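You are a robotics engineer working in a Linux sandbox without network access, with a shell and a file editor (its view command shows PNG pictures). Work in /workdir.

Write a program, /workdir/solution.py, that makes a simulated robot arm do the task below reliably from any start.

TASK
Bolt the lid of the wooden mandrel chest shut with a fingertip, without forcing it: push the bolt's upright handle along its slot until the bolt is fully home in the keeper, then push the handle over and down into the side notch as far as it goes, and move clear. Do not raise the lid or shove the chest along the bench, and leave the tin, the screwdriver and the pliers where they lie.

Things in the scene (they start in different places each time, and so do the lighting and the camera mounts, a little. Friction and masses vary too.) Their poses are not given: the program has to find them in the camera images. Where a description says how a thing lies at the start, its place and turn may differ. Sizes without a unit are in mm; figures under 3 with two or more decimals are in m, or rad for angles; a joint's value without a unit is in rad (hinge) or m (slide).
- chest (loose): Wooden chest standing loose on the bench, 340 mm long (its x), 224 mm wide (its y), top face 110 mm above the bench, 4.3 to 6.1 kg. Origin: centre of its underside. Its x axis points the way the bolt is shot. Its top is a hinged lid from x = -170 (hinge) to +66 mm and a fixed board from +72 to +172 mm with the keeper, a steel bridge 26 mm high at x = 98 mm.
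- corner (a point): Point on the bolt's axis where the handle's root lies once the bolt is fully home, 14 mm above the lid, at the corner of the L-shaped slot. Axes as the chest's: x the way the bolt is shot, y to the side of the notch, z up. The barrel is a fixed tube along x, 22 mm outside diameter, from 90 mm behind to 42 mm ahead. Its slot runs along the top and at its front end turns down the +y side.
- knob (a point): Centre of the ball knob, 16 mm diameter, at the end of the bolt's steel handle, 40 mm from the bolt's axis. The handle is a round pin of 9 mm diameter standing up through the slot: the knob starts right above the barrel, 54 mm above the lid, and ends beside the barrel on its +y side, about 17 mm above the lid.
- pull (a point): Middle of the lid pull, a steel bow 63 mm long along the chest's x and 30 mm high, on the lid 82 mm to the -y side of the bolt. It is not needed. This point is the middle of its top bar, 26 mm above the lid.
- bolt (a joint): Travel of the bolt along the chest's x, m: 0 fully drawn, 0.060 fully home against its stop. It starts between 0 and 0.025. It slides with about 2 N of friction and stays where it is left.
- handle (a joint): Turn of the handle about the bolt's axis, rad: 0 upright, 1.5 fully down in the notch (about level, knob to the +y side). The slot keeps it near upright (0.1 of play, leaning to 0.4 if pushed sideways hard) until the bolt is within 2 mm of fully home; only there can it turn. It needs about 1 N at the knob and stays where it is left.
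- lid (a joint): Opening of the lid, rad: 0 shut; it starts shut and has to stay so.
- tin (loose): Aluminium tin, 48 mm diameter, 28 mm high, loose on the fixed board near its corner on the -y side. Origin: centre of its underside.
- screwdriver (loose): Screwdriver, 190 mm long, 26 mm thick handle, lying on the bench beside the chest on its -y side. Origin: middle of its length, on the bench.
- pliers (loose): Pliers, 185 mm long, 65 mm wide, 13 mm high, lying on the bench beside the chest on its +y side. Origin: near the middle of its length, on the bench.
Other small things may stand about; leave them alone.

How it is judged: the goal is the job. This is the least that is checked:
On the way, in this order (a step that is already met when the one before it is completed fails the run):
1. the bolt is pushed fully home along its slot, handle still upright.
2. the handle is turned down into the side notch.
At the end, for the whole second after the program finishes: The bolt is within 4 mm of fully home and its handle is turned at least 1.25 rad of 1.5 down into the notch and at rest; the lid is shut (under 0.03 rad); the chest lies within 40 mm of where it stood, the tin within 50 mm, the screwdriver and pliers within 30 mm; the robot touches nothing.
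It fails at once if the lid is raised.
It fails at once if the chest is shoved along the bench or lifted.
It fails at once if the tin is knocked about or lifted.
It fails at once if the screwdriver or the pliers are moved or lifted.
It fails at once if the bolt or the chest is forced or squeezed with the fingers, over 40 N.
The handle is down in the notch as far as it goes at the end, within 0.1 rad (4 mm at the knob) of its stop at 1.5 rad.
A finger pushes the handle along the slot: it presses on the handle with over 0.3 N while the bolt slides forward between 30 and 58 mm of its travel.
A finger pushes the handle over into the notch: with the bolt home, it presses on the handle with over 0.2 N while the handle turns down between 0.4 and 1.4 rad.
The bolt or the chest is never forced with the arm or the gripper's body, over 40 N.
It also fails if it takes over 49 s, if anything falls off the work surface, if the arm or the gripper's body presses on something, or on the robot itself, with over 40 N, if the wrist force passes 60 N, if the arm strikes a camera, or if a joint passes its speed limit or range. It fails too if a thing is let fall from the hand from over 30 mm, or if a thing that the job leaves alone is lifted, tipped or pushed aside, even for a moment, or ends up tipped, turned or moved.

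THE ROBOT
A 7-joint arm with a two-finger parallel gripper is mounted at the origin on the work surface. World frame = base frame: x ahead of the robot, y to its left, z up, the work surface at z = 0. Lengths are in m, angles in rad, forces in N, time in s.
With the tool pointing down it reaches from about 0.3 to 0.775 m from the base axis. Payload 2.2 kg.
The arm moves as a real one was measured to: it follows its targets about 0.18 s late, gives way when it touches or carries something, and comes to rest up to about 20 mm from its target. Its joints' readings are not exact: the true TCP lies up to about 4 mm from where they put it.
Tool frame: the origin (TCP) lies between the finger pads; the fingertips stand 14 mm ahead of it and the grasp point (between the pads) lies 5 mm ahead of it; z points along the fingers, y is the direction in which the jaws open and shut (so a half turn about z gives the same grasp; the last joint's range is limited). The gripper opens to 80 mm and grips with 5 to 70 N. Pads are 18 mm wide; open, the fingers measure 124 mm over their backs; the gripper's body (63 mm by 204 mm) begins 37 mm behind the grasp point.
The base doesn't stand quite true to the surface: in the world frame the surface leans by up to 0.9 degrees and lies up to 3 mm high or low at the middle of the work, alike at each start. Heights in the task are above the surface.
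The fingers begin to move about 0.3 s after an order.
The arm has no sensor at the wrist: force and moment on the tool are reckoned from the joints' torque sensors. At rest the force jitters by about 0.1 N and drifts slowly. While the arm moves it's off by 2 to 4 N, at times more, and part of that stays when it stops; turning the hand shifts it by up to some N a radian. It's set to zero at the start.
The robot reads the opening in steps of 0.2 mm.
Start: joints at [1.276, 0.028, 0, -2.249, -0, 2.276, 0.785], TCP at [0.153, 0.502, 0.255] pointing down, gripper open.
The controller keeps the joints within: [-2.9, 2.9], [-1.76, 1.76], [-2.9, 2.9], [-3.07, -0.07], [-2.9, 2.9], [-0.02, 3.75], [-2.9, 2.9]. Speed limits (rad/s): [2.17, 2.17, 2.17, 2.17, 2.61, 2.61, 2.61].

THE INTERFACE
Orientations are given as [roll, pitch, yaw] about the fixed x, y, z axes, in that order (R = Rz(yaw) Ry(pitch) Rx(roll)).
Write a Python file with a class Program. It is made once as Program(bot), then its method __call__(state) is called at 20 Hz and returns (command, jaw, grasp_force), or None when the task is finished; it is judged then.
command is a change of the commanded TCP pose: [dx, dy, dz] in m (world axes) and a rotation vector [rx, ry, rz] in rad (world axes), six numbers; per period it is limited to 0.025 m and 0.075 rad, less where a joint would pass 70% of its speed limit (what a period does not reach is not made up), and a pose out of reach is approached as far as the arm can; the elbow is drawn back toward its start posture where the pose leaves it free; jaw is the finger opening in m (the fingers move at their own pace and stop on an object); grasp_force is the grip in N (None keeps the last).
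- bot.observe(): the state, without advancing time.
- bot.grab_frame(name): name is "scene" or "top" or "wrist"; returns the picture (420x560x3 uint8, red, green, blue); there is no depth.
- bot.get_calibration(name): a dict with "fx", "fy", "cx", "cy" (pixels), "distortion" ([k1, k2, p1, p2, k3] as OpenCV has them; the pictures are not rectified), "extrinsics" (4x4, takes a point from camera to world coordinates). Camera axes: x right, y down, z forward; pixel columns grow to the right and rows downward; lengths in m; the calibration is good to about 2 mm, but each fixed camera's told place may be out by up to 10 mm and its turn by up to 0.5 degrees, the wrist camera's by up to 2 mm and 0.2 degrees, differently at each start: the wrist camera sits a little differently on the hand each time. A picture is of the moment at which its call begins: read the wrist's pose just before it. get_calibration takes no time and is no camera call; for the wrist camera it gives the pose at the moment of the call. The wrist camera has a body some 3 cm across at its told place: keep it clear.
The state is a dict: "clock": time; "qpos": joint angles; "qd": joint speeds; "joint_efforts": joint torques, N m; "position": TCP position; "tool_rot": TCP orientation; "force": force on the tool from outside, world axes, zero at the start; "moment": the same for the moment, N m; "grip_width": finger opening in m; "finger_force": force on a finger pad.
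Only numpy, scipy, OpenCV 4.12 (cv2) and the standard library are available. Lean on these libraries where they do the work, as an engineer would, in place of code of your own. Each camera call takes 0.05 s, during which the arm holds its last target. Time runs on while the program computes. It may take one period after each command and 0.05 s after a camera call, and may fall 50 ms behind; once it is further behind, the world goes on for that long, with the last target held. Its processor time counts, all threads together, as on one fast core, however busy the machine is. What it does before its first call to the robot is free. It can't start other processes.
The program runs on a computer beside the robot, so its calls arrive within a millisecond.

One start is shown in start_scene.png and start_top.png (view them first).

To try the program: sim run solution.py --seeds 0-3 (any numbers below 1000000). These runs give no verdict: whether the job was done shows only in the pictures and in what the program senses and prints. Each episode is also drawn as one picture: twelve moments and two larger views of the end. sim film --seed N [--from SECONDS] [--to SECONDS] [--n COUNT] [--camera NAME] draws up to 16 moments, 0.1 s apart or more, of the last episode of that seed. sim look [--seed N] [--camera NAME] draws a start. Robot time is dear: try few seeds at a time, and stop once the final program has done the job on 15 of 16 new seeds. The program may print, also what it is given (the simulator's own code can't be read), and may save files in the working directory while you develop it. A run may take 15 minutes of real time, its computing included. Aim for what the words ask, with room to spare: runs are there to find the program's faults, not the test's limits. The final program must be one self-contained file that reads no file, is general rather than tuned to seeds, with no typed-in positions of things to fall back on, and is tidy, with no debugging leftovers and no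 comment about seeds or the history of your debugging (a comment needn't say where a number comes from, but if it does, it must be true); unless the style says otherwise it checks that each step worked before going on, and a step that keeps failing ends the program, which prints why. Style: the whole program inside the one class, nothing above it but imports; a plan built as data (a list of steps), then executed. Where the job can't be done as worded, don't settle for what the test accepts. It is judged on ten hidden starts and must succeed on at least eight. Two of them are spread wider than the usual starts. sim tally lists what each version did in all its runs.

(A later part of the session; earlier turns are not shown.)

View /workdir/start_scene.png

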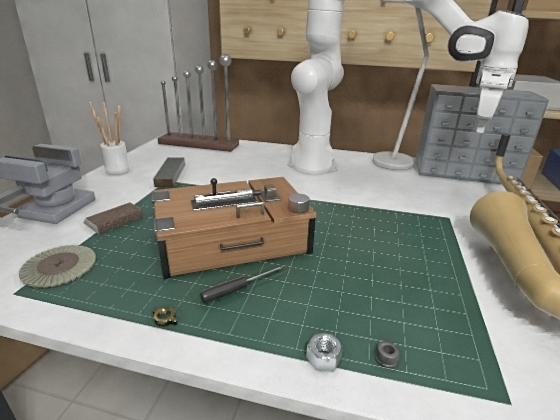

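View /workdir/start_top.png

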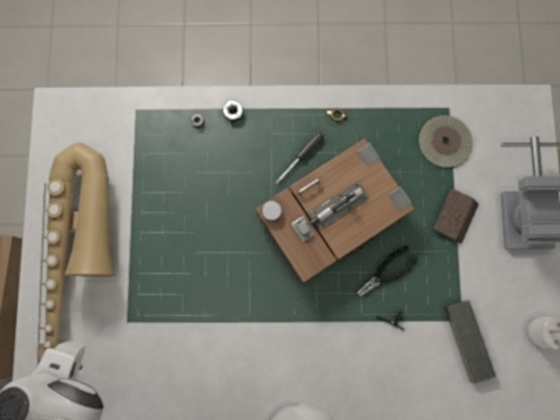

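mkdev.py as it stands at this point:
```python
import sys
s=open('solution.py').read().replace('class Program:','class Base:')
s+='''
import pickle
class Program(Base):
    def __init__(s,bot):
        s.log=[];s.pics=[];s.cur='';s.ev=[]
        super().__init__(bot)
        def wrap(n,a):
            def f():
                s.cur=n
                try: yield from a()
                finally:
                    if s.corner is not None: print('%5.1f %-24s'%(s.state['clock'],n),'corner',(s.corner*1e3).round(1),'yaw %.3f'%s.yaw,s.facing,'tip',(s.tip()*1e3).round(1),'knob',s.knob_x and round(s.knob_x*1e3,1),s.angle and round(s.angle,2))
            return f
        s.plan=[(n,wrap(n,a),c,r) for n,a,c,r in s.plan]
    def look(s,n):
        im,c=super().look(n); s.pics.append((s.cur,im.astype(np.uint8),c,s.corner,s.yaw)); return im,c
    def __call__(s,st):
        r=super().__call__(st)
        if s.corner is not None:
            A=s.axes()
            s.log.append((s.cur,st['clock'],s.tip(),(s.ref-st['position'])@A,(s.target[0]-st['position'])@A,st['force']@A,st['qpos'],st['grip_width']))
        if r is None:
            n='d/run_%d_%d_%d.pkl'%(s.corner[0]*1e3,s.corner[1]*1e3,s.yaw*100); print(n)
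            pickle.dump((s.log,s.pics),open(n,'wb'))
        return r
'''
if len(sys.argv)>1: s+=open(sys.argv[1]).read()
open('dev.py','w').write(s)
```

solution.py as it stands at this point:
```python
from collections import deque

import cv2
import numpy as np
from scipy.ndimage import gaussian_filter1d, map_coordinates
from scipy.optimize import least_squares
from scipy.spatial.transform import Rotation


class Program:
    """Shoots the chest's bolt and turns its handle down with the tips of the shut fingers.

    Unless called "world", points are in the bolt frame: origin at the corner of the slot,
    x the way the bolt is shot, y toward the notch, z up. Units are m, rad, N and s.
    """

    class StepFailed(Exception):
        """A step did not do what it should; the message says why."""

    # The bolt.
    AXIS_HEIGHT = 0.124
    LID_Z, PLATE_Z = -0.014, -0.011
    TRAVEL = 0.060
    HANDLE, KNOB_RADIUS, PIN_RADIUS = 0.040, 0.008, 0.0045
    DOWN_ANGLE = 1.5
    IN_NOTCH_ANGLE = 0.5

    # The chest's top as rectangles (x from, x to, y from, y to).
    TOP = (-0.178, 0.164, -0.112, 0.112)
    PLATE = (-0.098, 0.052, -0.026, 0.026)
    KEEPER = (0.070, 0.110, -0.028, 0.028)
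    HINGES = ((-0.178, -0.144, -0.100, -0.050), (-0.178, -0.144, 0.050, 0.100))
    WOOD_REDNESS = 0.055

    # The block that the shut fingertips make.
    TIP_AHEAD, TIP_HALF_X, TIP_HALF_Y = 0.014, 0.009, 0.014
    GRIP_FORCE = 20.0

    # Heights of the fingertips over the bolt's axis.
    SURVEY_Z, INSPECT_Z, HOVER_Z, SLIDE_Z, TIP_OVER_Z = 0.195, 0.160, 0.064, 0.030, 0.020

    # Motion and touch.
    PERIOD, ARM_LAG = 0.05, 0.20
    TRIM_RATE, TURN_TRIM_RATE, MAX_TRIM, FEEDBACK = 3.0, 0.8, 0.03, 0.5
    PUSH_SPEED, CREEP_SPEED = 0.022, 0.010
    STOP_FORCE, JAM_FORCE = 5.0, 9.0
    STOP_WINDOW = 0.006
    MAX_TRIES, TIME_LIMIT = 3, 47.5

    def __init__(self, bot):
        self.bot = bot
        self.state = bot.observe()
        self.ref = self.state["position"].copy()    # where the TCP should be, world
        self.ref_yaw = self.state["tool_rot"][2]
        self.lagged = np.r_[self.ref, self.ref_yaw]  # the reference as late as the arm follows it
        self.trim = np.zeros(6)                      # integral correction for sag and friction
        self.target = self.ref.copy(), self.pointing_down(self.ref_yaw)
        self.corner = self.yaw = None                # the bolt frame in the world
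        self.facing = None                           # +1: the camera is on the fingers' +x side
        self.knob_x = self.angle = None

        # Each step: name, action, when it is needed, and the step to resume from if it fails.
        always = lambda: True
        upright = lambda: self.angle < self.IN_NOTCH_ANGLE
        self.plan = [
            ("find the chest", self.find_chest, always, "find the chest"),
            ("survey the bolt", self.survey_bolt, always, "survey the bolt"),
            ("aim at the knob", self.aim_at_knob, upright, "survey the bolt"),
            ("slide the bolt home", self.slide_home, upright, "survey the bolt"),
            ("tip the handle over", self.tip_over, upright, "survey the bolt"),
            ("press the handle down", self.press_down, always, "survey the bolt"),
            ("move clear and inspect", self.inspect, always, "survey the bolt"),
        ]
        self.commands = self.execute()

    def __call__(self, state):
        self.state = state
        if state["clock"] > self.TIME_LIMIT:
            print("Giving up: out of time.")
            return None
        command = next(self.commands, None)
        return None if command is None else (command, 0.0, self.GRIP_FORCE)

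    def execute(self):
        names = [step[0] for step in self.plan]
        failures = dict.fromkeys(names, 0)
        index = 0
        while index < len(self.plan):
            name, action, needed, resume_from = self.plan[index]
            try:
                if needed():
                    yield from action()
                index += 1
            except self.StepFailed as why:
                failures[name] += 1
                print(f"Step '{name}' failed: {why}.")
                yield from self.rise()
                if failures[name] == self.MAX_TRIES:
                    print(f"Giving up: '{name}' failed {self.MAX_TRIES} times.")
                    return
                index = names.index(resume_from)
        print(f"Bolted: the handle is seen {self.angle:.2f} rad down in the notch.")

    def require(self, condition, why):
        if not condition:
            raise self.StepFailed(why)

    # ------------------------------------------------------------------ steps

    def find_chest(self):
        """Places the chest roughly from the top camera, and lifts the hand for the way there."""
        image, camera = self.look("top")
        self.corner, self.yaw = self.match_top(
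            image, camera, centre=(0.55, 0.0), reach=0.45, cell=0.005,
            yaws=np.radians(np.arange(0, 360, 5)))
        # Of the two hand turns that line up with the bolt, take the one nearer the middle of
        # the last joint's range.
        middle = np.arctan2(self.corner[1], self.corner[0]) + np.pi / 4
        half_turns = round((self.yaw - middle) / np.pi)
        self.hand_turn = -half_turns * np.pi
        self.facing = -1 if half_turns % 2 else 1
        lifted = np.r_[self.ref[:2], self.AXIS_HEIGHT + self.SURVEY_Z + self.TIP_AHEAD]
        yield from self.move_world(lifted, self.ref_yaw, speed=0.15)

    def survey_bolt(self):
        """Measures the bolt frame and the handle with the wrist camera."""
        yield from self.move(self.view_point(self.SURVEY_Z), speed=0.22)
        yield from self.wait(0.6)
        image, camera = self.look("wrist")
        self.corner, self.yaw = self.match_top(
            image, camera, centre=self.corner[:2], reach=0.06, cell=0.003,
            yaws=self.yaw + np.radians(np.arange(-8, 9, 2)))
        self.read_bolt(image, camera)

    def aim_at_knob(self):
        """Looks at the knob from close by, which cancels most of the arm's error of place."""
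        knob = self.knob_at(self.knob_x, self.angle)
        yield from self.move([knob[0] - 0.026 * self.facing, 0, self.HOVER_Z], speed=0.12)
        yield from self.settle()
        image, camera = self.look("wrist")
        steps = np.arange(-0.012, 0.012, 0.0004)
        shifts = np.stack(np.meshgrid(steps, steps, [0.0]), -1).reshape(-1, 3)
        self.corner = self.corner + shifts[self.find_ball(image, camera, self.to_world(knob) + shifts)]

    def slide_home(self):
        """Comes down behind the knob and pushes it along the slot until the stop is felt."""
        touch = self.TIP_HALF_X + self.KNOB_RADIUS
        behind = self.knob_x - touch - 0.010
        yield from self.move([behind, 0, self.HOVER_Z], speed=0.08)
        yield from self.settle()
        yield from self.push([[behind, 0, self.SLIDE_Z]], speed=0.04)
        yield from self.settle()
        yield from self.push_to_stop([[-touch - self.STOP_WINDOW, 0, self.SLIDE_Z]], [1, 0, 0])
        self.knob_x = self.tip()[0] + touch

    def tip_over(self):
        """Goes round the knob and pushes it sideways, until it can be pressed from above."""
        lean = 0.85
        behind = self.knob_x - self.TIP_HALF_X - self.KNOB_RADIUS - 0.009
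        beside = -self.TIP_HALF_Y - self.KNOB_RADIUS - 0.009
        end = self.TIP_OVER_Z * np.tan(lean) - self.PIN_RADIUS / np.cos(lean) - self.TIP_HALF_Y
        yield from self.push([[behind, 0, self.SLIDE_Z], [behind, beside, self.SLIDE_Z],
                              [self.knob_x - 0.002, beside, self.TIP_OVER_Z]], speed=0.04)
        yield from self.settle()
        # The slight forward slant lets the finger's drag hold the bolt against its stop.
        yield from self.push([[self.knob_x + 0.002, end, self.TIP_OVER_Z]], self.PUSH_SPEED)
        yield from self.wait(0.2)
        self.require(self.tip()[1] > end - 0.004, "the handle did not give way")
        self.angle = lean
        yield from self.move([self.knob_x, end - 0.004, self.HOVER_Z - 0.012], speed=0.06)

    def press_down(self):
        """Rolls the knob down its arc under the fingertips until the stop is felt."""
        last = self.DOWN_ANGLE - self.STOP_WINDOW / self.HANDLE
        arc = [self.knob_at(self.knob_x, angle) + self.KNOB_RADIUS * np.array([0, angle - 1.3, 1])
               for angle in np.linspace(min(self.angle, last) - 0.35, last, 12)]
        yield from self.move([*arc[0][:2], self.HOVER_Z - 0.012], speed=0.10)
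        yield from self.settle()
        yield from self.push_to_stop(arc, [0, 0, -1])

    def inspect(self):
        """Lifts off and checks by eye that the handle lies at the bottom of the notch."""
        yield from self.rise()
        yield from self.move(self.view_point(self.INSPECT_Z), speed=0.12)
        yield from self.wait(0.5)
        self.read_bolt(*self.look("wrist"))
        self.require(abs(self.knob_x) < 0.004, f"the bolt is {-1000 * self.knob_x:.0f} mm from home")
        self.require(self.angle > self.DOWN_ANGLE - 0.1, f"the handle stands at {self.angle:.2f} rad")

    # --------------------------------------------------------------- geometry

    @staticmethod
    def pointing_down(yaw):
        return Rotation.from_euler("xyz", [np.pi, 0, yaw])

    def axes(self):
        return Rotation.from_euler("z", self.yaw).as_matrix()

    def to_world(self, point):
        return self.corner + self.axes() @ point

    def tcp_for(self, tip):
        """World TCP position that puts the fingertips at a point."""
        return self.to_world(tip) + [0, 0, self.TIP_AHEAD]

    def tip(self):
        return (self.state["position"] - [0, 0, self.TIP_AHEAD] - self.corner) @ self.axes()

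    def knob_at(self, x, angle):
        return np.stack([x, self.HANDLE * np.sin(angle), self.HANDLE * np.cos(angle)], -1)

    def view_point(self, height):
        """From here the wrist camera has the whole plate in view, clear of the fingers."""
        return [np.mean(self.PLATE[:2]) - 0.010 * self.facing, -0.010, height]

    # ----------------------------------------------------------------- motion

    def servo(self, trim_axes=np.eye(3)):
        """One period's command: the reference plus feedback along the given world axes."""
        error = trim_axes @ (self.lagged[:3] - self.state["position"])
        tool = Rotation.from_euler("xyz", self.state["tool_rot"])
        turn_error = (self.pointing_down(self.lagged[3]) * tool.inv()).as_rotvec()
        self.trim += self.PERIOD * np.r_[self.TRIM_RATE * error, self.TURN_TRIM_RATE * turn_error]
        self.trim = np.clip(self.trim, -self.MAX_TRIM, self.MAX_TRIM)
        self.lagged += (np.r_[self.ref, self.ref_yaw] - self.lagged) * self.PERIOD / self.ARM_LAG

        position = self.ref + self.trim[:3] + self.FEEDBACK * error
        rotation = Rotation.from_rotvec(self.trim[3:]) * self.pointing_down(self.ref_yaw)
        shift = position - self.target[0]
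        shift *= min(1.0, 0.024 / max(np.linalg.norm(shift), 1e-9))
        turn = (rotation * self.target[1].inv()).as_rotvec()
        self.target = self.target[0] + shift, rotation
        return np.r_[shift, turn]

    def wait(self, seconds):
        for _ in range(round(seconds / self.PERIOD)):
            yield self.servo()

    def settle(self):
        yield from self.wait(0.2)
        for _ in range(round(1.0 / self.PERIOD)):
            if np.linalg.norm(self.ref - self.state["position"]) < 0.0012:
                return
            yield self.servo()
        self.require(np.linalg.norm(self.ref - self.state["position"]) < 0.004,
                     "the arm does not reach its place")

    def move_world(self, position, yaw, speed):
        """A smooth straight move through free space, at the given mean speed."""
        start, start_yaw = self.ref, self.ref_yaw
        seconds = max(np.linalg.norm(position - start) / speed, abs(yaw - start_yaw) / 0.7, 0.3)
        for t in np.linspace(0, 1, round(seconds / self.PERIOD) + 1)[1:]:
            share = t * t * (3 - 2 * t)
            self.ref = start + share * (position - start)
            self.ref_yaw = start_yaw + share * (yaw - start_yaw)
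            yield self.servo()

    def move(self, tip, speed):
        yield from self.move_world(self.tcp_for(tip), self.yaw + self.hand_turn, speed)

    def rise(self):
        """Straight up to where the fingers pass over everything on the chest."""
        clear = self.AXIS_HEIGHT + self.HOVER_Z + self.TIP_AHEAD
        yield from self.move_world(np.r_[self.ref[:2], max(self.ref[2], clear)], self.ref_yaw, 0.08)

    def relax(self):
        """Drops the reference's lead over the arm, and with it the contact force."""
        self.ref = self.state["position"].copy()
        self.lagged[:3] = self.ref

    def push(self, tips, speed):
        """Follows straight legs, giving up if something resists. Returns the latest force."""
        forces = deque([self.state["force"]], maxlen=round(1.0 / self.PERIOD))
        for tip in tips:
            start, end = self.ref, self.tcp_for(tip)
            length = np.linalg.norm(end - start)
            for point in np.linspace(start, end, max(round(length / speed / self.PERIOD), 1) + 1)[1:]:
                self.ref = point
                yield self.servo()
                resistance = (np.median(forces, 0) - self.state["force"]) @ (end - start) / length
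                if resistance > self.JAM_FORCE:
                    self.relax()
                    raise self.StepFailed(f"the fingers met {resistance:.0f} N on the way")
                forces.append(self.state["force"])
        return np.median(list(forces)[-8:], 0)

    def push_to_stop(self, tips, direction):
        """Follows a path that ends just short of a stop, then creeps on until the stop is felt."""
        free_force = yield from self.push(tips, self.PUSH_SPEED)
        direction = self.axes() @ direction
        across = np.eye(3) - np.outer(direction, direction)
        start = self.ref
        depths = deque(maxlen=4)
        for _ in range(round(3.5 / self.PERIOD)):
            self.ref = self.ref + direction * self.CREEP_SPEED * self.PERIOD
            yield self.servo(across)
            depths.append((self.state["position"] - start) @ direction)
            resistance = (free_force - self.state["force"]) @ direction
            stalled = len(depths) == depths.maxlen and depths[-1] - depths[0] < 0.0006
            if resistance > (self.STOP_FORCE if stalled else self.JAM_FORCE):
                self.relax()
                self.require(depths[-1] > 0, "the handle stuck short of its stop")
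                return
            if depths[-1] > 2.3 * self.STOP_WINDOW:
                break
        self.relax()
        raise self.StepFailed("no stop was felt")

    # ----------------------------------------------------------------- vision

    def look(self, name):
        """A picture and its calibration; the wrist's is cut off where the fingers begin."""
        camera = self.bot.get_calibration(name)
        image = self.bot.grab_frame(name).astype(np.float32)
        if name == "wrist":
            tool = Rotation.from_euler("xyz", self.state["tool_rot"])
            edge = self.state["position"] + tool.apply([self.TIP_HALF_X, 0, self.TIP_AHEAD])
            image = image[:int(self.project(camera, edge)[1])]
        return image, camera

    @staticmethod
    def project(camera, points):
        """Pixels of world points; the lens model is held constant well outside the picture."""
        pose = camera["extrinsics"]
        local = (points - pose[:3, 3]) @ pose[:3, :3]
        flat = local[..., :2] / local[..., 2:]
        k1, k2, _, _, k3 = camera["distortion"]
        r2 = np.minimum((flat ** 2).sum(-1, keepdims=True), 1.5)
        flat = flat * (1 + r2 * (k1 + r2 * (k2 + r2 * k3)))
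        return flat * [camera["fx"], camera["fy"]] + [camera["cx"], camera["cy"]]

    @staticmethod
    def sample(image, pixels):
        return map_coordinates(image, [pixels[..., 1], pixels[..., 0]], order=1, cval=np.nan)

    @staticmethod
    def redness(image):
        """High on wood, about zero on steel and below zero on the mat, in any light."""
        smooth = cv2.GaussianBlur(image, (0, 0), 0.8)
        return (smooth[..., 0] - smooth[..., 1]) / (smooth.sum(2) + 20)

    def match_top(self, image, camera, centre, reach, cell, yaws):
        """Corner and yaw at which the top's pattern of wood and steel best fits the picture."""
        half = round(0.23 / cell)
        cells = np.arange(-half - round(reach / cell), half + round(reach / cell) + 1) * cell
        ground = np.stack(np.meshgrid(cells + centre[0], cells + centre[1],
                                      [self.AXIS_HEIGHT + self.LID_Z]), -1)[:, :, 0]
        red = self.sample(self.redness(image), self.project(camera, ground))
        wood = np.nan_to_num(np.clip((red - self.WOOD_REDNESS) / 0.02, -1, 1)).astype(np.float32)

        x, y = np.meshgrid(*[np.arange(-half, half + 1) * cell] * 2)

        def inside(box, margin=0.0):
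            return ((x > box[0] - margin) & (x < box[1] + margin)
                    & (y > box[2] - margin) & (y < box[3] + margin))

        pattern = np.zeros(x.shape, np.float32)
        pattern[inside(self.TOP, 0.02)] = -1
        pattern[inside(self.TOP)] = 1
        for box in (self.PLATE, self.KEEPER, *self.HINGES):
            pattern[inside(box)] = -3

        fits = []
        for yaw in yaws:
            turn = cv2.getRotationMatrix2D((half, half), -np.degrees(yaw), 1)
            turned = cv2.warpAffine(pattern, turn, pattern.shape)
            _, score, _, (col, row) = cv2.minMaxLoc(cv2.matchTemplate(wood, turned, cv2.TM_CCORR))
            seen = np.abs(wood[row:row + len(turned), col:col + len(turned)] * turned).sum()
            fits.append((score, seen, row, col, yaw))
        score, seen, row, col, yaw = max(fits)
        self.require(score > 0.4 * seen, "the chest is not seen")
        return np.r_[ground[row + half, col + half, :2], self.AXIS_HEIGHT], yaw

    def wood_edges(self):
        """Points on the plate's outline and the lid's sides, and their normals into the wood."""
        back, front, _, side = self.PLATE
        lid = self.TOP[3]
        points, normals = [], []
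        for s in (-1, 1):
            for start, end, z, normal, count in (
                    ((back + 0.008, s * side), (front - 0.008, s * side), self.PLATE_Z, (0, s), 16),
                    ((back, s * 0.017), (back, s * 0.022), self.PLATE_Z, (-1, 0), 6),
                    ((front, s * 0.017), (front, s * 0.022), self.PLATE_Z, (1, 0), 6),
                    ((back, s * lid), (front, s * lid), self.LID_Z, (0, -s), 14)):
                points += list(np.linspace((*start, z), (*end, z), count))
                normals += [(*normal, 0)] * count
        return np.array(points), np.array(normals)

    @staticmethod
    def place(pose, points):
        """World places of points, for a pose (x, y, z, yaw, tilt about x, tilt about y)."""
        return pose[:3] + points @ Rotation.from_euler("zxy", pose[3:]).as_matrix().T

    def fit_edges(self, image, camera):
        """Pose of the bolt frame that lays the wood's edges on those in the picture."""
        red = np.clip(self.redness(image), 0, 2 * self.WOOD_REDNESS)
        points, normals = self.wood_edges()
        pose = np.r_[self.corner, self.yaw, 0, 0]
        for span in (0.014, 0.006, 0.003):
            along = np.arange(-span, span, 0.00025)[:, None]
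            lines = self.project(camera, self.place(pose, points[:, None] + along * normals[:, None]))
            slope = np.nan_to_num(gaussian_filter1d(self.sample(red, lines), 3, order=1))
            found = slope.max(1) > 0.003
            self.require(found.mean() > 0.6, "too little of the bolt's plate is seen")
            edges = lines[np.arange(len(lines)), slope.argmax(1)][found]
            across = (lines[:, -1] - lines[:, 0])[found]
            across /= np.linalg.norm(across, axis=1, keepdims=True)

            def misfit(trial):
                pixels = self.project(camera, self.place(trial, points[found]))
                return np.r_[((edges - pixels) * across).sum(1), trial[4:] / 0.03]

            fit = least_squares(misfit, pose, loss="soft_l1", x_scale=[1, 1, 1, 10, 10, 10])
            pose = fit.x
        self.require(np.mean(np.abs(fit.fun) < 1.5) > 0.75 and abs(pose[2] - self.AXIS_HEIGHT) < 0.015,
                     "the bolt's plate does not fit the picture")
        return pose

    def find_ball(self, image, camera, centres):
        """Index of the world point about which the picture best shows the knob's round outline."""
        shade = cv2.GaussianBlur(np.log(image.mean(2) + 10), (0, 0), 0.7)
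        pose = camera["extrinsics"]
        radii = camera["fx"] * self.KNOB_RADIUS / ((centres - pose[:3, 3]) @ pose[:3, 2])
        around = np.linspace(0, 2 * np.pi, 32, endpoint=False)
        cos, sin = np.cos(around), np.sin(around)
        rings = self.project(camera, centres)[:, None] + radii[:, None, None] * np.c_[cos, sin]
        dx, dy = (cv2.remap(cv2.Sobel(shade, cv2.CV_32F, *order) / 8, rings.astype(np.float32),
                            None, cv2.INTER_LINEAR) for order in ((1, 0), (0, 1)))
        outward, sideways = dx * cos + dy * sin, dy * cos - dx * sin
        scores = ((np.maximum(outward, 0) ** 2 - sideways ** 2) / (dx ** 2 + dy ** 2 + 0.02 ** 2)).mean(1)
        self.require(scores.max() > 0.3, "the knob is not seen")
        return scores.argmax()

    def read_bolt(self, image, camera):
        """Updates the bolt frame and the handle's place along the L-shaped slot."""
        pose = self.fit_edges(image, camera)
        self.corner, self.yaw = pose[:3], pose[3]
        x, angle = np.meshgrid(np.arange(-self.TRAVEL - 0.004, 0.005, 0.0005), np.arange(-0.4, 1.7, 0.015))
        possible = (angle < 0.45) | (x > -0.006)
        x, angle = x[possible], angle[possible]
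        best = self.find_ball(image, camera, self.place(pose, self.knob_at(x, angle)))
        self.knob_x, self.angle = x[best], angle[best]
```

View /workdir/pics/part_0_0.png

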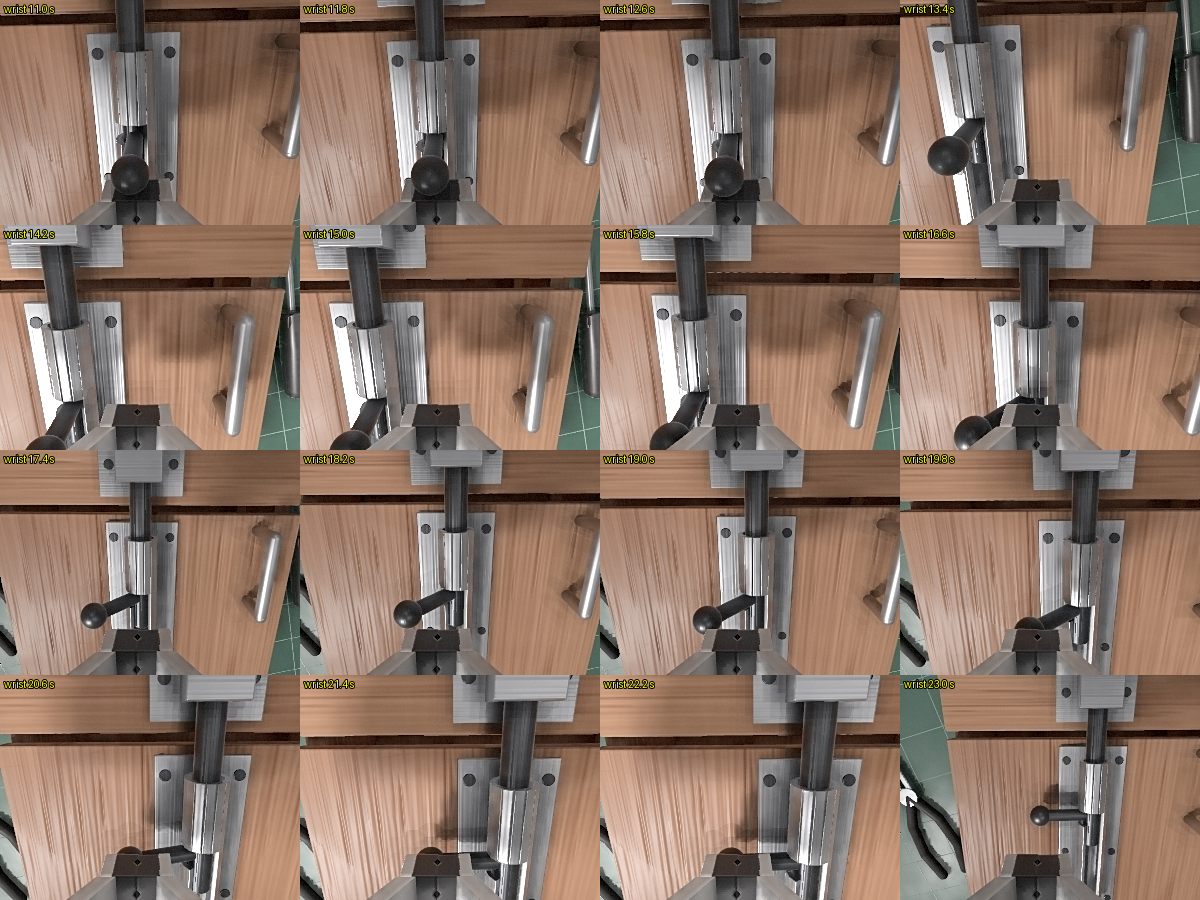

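```bash
cd /workdir; python3 - <<'E'
s=open('solution.py').read()
def rep(a,b):
    global s
    assert s.count(a)==1,a
    s=s.replace(a,b)
rep("    PERIOD, ARM_LAG = 0.05, 0.20\n","    PERIOD = 0.05\n    LAG_PERIODS = (2, 7)  # the arm is about where the reference was over this span of periods ago\n")
rep("        self.lagged = np.r_[self.ref, self.ref_yaw]  # the reference as late as the arm follows it\n","        self.past_refs = deque([np.r_[self.ref, self.ref_yaw]] * (self.LAG_PERIODS[1] + 1))\n")
rep("""        error = trim_axes @ (self.lagged[:3] - self.state["position"])
""","""        self.past_refs.appendleft(np.r_[self.ref, self.ref_yaw])
        self.past_refs.pop()
        due = np.mean(list(self.past_refs)[self.LAG_PERIODS[0]:], 0)
        error = trim_axes @ (due[:3] - self.state["position"])
""")
rep("self.pointing_down(self.lagged[3])","self.pointing_down(due[3])")
rep("        self.lagged += (np.r_[self.ref, self.ref_yaw] - self.lagged) * self.PERIOD / self.ARM_LAG\n","")
rep("        self.lagged[:3] = self.ref\n","        self.past_refs = deque([np.r_[self.ref, self.ref_yaw]] * len(self.past_refs))\n")
rep("""        yield from self.push([[behind, 0, self.SLIDE_Z], [behind, beside, self.SLIDE_Z],
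                              [self.knob_x - 0.002, beside, self.TIP_OVER_Z]], speed=0.04)
        yield from self.settle()
""","""        for waypoint in ([behind, 0, self.SLIDE_Z], [behind, beside, self.SLIDE_Z]):
            yield from self.push([waypoint], speed=0.04)
            yield from self.settle(0.003)
        yield from self.push([[self.knob_x - 0.002, beside, self.TIP_OVER_Z]], speed=0.03)
        yield from self.settle()
""")
rep("""    def settle(self):
        yield from self.wait(0.2)
        for _ in range(round(1.0 / self.PERIOD)):
            if np.linalg.norm(self.ref - self.state["position"]) < 0.0012:""","""    def settle(self, within=0.0015):
        yield from self.wait(0.2)
        for _ in range(round(1.5 / self.PERIOD)):
            if np.linalg.norm(self.ref - self.state["position"]) < within:""")
rep("yield from self.wait(0.5)","yield from self.wait(1.0)")
rep("yield from self.wait(0.6)","yield from self.wait(0.8)")
rep("""self.HOVER_Z - 0.012], speed=0.06)
""","""self.HOVER_Z - 0.012], speed=0.04)
""")
rep("self.HOVER_Z - 0.012], speed=0.10)","self.HOVER_Z - 0.012], speed=0.06)")
open('solution.py','w').write(s)
E
python3 mkdev.py; sim run dev.py --seeds 1-4
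```

```text
seed 1: ran (27.4 s)
  peaks (forces smoothed over 0.04 s; joint_speed as a share of its limit): {'wrist_N': 9.73, 'joint_speed': 0.26}
  printed:
      0.6 find the chest           corner [515. 215. 124.] yaw 4.102 -1 tip [ -30.2 -462.6  169. ] knob None None
      3.5 survey the bolt          corner [522.9 189.7 126.1] yaw 4.050 -1 tip [-28.3 -31.2 192.3] knob -52.0 0.05
      4.8 aim at the knob          corner [519.7 195.3 126.1] yaw 4.050 -1 tip [-23.8   6.4  65.2] knob -52.0 0.05
     13.2 slide the bolt home      corner [519.7 195.3 126.1] yaw 4.050 -1 tip [-16.2  -0.5  30.1] knob 0.8 0.05
     18.8 tip the handle over      corner [519.7 195.3 126.1] yaw 4.050 -1 tip [-0.4  2.7 47.3] knob 0.8 0.85
     23.4 press the handle down    corner [519.7 195.3 126.1] yaw 4.050 -1 tip [-0.2 41.   9.6] knob 0.8 0.85
     26.1 move clear and inspect   corner [522.9 190.8 125.8] yaw 4.052 -1 tip [-13.5 -15.7 160.7] knob 0.5 1.49
    Bolted: the handle is seen 1.49 rad down in the notch.
    d/run_522_190_405.pkl
seed 2: ran (27.9 s)
  peaks (forces smoothed over 0.04 s; joint_speed as a share of its limit): {'wrist_N': 8.32, 'joint_speed': 0.27}
  printed:
      0.6 find the chest           corner [ 475. -130.  124.] yaw 3.316 -1 tip [ 206.5 -681.3  169. ] knob None None
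      4.6 survey the bolt          corner [ 464.2 -138.5  124. ] yaw 3.263 -1 tip [-25.7 -16.2 195.7] knob -45.5 0.01
      6.0 aim at the knob          corner [ 464.2 -132.9  124. ] yaw 3.263 -1 tip [-18.9   6.   63.6] knob -45.5 0.01
     13.9 slide the bolt home      corner [ 464.2 -132.9  124. ] yaw 3.263 -1 tip [-17.1  -0.5  30.5] knob -0.1 0.01
     19.6 tip the handle over      corner [ 464.2 -132.9  124. ] yaw 3.263 -1 tip [-3.1  1.9 44.7] knob -0.1 0.85
     24.0 press the handle down    corner [ 464.2 -132.9  124. ] yaw 3.263 -1 tip [-0.5 41.  11. ] knob -0.1 0.85
     26.6 move clear and inspect   corner [ 464.1 -137.5  123.8] yaw 3.266 -1 tip [-11.6 -15.1 160.1] knob 0.0 1.45
    Bolted: the handle is seen 1.45 rad down in the notch.
    d/run_464_-137_326.pkl
seed 3: ran (28.55 s)
  peaks (forces smoothed over 0.04 s; joint_speed as a share of its limit): {'wrist_N': 9.05, 'joint_speed': 0.29}
  printed:
      0.6 find the chest           corner [ 475. -170.  124.] yaw 2.880 -1 tip [ 485.4 -568.9  169. ] knob None None
      4.8 survey the bolt          corner [ 474.8 -172.2  123.9] yaw 2.874 -1 tip [-14.1 -11.6 194.5] knob -56.0 0.01
      6.2 aim at the knob          corner [ 476.8 -166.6  123.9] yaw 2.874 -1 tip [-30.2   6.4  64.6] knob -56.0 0.01
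     14.8 slide the bolt home      corner [ 476.8 -166.6  123.9] yaw 2.874 -1 tip [-13.8  -0.2  30.3] knob 3.2 0.01
     20.3 tip the handle over      corner [ 476.8 -166.6  123.9] yaw 2.874 -1 tip [ 5.8  0.6 48.8] knob 3.2 0.85
     24.6 press the handle down    corner [ 476.8 -166.6  123.9] yaw 2.874 -1 tip [ 1.6 41.  11. ] knob 3.2 0.85
     27.2 move clear and inspect   corner [ 474.7 -170.8  124.2] yaw 2.876 -1 tip [-12.2 -14.7 159.5] knob 0.0 1.45
    Bolted: the handle is seen 1.45 rad down in the notch.
    d/run_474_-170_287.pkl
seed 4: ran (29.95 s)
  peaks (forces smoothed over 0.04 s; joint_speed as a share of its limit): {'wrist_N': 8.03, 'joint_speed': 0.42}
  printed:
      0.6 find the chest           corner [650. -90. 124.] yaw 5.236 -1 tip [-763.7 -132.5  169. ] knob None None
      4.8 survey the bolt          corner [658.5 -99.9 121.3] yaw 5.183 -1 tip [-23.1 -10.5 196.2] knob -44.0 0.04
      6.2 aim at the knob          corner [658.9 -95.1 121.3] yaw 5.183 -1 tip [-13.5  -2.7  65.1] knob -44.0 0.04
     15.3 slide the bolt home      corner [658.9 -95.1 121.3] yaw 5.183 -1 tip [-15.4   0.5  30.5] knob 1.6 0.04
     21.1 tip the handle over      corner [658.9 -95.1 121.3] yaw 5.183 -1 tip [ 4.2  3.7 49.9] knob 1.6 0.85
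     26.1 press the handle down    corner [658.9 -95.1 121.3] yaw 5.183 -1 tip [ 1.8 40.1 12.8] knob 1.6 0.85
     28.6 move clear and inspect   corner [659.6 -98.  121.8] yaw 5.184 -1 tip [-17.1 -10.5 158.9] knob 0.5 1.46
    Bolted: the handle is seen 1.46 rad down in the notch.
    d/run_659_-97_518.pkl
seed 1 drawn, picture: /workdir/pics/film_9_1.png
seed 2 drawn, picture: /workdir/pics/film_9_2.png
seed 3 drawn, picture: /workdir/pics/film_9_3.png
seed 4 drawn, picture: /workdir/pics/film_9_4.png
4 run
```

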